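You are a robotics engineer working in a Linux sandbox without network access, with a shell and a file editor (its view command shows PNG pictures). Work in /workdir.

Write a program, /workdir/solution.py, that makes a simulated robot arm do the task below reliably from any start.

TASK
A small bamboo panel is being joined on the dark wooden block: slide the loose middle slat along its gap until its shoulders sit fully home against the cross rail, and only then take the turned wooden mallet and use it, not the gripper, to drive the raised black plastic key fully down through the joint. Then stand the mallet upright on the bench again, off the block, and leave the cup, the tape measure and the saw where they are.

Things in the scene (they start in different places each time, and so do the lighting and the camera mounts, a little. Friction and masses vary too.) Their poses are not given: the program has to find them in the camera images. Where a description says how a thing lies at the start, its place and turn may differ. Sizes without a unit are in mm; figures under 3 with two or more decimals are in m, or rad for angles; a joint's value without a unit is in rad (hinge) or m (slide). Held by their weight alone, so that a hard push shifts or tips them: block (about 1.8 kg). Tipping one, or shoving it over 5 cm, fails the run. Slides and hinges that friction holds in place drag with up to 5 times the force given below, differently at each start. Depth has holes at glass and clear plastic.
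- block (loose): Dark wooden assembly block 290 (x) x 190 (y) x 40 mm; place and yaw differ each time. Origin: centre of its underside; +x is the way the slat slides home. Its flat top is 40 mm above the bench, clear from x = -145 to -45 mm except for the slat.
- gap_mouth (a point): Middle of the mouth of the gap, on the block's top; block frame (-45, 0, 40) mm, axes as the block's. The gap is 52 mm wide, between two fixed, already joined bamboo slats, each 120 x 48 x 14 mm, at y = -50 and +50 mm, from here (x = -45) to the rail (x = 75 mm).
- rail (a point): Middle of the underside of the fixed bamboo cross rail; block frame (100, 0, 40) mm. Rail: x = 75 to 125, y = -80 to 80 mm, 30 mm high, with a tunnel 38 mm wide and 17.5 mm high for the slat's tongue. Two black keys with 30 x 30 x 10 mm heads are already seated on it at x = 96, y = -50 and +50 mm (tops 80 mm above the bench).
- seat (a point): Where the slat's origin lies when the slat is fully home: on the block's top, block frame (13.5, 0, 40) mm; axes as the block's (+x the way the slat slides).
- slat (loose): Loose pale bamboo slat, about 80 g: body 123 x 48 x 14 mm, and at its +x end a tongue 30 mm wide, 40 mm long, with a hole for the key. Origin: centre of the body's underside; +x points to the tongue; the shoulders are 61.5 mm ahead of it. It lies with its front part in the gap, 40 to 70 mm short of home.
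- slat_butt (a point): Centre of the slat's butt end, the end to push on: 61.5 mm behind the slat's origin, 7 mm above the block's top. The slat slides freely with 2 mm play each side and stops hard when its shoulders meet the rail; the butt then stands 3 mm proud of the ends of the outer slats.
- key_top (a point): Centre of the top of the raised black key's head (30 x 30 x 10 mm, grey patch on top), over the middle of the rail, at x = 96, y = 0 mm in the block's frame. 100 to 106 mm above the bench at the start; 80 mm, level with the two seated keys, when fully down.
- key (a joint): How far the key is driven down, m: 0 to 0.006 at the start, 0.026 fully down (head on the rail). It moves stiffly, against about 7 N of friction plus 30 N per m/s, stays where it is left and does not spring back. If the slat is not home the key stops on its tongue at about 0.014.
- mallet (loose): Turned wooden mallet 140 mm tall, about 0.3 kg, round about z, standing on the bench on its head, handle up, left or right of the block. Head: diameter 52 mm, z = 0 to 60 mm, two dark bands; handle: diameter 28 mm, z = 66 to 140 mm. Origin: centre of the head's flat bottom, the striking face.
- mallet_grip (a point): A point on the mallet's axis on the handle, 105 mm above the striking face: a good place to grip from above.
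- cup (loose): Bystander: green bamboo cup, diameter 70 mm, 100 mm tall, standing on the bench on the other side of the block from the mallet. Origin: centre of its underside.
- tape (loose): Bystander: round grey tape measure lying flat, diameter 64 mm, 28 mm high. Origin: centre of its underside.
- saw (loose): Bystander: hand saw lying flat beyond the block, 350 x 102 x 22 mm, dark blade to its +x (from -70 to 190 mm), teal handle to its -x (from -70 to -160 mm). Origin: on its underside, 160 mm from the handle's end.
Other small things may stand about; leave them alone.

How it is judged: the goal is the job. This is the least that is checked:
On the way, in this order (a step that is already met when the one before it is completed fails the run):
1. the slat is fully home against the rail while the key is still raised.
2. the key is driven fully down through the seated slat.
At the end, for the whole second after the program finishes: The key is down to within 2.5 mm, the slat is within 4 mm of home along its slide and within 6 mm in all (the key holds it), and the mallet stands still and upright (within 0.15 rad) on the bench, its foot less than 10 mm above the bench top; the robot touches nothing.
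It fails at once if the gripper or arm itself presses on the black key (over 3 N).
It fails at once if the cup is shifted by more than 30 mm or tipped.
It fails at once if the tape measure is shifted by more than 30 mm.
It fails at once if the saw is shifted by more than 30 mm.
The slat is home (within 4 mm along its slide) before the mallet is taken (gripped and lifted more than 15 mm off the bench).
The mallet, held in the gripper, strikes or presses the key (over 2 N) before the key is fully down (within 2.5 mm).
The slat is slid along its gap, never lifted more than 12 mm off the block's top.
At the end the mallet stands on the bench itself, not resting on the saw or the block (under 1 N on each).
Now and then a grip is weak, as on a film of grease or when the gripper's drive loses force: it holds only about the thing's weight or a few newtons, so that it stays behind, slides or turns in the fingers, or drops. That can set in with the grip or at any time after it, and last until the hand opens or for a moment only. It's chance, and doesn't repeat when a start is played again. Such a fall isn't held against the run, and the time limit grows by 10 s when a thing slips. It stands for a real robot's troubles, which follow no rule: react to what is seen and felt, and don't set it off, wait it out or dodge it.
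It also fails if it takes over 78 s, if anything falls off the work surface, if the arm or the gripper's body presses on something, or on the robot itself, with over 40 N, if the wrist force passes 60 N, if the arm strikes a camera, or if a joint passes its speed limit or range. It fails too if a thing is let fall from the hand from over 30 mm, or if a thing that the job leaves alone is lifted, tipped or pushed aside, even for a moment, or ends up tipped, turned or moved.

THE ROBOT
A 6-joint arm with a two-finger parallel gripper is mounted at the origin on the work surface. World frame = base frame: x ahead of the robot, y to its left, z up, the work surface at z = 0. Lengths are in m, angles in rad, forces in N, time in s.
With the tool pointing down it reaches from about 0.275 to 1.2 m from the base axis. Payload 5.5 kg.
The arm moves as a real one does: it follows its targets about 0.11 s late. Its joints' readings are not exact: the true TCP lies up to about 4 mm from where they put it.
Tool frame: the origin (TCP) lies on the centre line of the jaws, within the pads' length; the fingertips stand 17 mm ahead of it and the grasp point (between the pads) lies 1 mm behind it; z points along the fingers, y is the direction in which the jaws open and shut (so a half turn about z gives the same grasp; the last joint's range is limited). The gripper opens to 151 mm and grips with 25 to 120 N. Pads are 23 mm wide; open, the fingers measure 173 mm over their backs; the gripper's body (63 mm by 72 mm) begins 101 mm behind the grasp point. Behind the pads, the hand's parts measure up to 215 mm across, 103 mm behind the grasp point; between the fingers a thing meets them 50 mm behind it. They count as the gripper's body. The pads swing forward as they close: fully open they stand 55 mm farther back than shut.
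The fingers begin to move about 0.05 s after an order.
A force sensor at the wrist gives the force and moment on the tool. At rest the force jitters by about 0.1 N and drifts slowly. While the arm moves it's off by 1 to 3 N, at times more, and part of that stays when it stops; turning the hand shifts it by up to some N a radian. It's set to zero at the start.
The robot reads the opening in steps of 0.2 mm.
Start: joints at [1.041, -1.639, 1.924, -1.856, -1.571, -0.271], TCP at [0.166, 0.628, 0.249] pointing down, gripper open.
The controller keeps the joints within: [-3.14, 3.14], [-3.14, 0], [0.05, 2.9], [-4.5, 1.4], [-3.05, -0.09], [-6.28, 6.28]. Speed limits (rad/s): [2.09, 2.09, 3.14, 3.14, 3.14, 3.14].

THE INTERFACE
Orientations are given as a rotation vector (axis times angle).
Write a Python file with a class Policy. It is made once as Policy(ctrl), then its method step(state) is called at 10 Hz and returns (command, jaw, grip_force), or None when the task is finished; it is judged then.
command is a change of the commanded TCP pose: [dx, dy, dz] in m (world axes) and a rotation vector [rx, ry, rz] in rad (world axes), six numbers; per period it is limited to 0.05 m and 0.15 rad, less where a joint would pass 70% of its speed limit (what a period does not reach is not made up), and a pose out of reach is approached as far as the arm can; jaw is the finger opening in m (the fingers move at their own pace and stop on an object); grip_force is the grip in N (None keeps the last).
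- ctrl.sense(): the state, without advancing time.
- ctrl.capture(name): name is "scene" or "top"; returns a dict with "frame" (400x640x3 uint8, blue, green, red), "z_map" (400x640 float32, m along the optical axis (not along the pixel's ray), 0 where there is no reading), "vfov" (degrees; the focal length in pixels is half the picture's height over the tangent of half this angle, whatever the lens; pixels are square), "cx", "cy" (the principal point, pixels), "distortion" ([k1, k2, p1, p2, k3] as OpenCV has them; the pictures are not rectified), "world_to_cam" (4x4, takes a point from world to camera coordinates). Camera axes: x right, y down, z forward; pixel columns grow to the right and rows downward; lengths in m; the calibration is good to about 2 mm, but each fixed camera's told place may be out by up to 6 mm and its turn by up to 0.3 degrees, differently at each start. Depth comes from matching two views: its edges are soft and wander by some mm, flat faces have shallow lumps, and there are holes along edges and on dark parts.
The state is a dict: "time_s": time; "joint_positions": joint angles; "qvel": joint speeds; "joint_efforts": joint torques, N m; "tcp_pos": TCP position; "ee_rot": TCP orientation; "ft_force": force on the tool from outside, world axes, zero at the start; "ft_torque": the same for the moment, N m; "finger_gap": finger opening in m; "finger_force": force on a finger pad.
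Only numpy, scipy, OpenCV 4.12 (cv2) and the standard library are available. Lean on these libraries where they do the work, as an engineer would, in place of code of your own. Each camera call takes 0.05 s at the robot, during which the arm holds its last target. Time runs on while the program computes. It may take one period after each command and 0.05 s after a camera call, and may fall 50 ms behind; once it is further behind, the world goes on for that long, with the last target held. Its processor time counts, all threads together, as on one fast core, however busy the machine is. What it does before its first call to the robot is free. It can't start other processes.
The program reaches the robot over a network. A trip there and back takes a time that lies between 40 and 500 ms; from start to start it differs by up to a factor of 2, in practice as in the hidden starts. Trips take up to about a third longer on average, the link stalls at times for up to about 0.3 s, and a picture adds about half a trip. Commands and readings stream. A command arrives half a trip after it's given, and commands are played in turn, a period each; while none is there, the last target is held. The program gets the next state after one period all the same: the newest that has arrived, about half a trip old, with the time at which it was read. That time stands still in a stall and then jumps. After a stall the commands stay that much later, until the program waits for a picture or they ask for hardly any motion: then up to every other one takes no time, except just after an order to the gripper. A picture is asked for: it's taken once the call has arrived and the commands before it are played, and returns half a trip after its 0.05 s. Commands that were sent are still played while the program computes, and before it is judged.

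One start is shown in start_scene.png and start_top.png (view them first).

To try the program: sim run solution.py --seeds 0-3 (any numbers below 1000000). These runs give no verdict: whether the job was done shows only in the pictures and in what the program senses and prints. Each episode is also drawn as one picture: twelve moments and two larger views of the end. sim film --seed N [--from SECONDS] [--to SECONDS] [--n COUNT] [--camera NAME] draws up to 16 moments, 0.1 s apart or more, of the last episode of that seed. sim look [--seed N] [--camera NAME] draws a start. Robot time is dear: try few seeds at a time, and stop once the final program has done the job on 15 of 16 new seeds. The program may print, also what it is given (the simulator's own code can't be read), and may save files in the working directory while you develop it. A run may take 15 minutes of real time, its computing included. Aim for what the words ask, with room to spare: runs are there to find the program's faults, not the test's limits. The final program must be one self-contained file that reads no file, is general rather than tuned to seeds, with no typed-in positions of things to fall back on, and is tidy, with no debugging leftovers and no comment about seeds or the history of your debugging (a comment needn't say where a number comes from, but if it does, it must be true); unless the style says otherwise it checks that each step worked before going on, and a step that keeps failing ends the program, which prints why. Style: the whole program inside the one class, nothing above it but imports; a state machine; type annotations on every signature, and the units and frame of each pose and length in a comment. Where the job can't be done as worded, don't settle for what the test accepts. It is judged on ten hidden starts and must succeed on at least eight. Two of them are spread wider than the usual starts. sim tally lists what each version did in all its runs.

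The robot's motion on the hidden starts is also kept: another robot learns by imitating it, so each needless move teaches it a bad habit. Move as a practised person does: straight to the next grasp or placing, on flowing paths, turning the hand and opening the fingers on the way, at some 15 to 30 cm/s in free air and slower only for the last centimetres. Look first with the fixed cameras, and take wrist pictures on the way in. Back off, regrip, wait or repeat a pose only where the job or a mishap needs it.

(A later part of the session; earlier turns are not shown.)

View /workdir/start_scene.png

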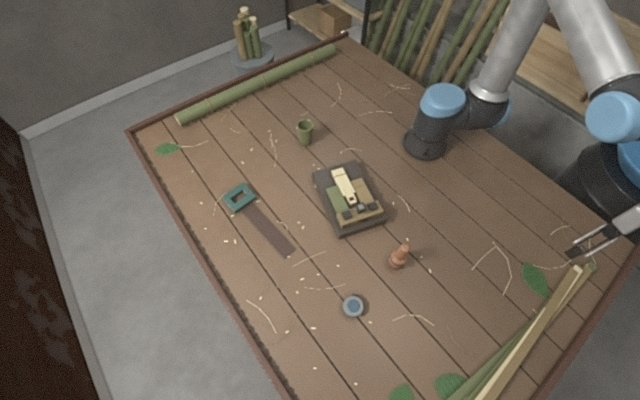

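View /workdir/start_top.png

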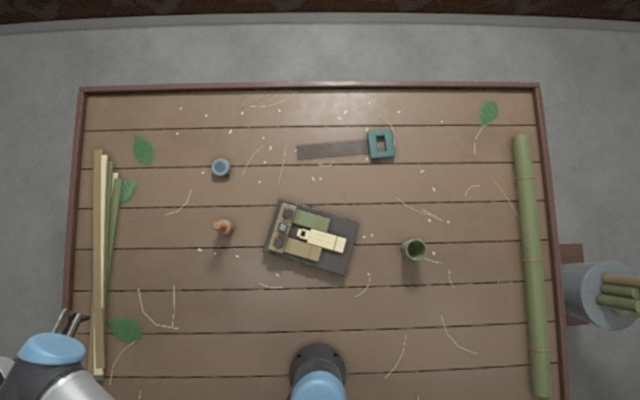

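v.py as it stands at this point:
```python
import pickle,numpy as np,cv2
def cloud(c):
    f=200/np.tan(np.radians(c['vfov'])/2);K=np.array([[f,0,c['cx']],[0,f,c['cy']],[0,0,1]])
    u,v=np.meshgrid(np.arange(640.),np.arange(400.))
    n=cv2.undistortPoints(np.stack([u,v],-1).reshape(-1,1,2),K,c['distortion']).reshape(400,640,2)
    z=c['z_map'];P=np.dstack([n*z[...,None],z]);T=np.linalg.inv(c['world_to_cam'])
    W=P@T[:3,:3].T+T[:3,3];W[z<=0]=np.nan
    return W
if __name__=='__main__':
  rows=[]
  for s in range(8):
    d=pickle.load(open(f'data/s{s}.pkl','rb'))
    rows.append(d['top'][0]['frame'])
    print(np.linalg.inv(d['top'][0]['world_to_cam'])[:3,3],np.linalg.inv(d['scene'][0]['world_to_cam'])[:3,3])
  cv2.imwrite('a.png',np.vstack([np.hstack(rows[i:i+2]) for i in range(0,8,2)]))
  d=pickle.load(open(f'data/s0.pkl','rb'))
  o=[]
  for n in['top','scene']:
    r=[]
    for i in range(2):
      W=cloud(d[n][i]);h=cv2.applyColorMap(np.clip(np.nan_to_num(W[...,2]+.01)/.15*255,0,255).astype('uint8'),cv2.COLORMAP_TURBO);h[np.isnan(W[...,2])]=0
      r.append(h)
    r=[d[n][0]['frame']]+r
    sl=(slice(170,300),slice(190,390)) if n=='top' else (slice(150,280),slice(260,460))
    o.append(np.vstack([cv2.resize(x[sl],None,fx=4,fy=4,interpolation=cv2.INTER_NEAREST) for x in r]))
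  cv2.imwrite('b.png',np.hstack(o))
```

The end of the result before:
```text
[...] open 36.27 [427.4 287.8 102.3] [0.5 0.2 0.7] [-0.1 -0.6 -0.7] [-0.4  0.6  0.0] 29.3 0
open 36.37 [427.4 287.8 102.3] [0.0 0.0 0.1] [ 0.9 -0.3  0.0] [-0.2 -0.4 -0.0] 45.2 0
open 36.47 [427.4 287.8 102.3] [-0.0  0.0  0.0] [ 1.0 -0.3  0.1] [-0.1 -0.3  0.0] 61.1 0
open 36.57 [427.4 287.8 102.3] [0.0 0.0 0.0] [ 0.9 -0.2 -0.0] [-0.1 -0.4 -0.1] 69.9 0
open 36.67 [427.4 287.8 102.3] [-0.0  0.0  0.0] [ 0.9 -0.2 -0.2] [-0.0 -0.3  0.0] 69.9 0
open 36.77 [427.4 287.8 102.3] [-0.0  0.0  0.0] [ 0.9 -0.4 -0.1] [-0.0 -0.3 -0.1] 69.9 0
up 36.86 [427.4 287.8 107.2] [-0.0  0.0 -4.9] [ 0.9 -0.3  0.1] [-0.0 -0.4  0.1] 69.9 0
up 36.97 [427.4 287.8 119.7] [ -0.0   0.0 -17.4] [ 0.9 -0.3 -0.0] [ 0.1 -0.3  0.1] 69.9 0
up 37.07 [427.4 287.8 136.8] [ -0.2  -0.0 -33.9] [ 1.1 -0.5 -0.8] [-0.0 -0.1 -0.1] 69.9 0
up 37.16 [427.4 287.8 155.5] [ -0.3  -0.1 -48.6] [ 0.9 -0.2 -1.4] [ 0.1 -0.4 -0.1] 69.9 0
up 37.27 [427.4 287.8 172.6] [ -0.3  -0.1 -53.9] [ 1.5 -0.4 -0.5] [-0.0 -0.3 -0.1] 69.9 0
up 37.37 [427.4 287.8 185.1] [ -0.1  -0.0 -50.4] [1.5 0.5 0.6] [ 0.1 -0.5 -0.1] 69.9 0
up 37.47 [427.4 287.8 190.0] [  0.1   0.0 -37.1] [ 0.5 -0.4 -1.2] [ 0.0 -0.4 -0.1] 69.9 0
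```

View /workdir/pics/film_9_0.png

```bash
cd /workdir; cp data/exp.pkl data/exp0.pkl; cat > sh.py <<'E'
import pickle,numpy as np,cv2
_,S=pickle.load(open('data/exp0.pkl','rb'))
from v import cloud
o=[]
for k,(x,y) in dict(seat=(320,170),open=(438,230),grip=(438,230),above=(335,175),pressed=(335,180)).items():
    c=S[k]['scene'];W=cloud(c);h=cv2.applyColorMap(np.clip(np.nan_to_num(W[...,2]+.01)/.25*255,0,255).astype('uint8'),cv2.COLORMAP_TURBO);h[np.isnan(W[...,2])]=0
    o.append(np.vstack([cv2.resize(i[y-45:y+35,x-32:x+32],None,fx=5,fy=5,interpolation=cv2.INTER_CUBIC) for i in(c['frame'],h)]+[cv2.resize(S[k]['top']['frame'][100:400,130:450],(320,300))]))
cv2.imwrite('a.png',np.hstack(o))
E
python3 sh.py
```

View /workdir/a.png

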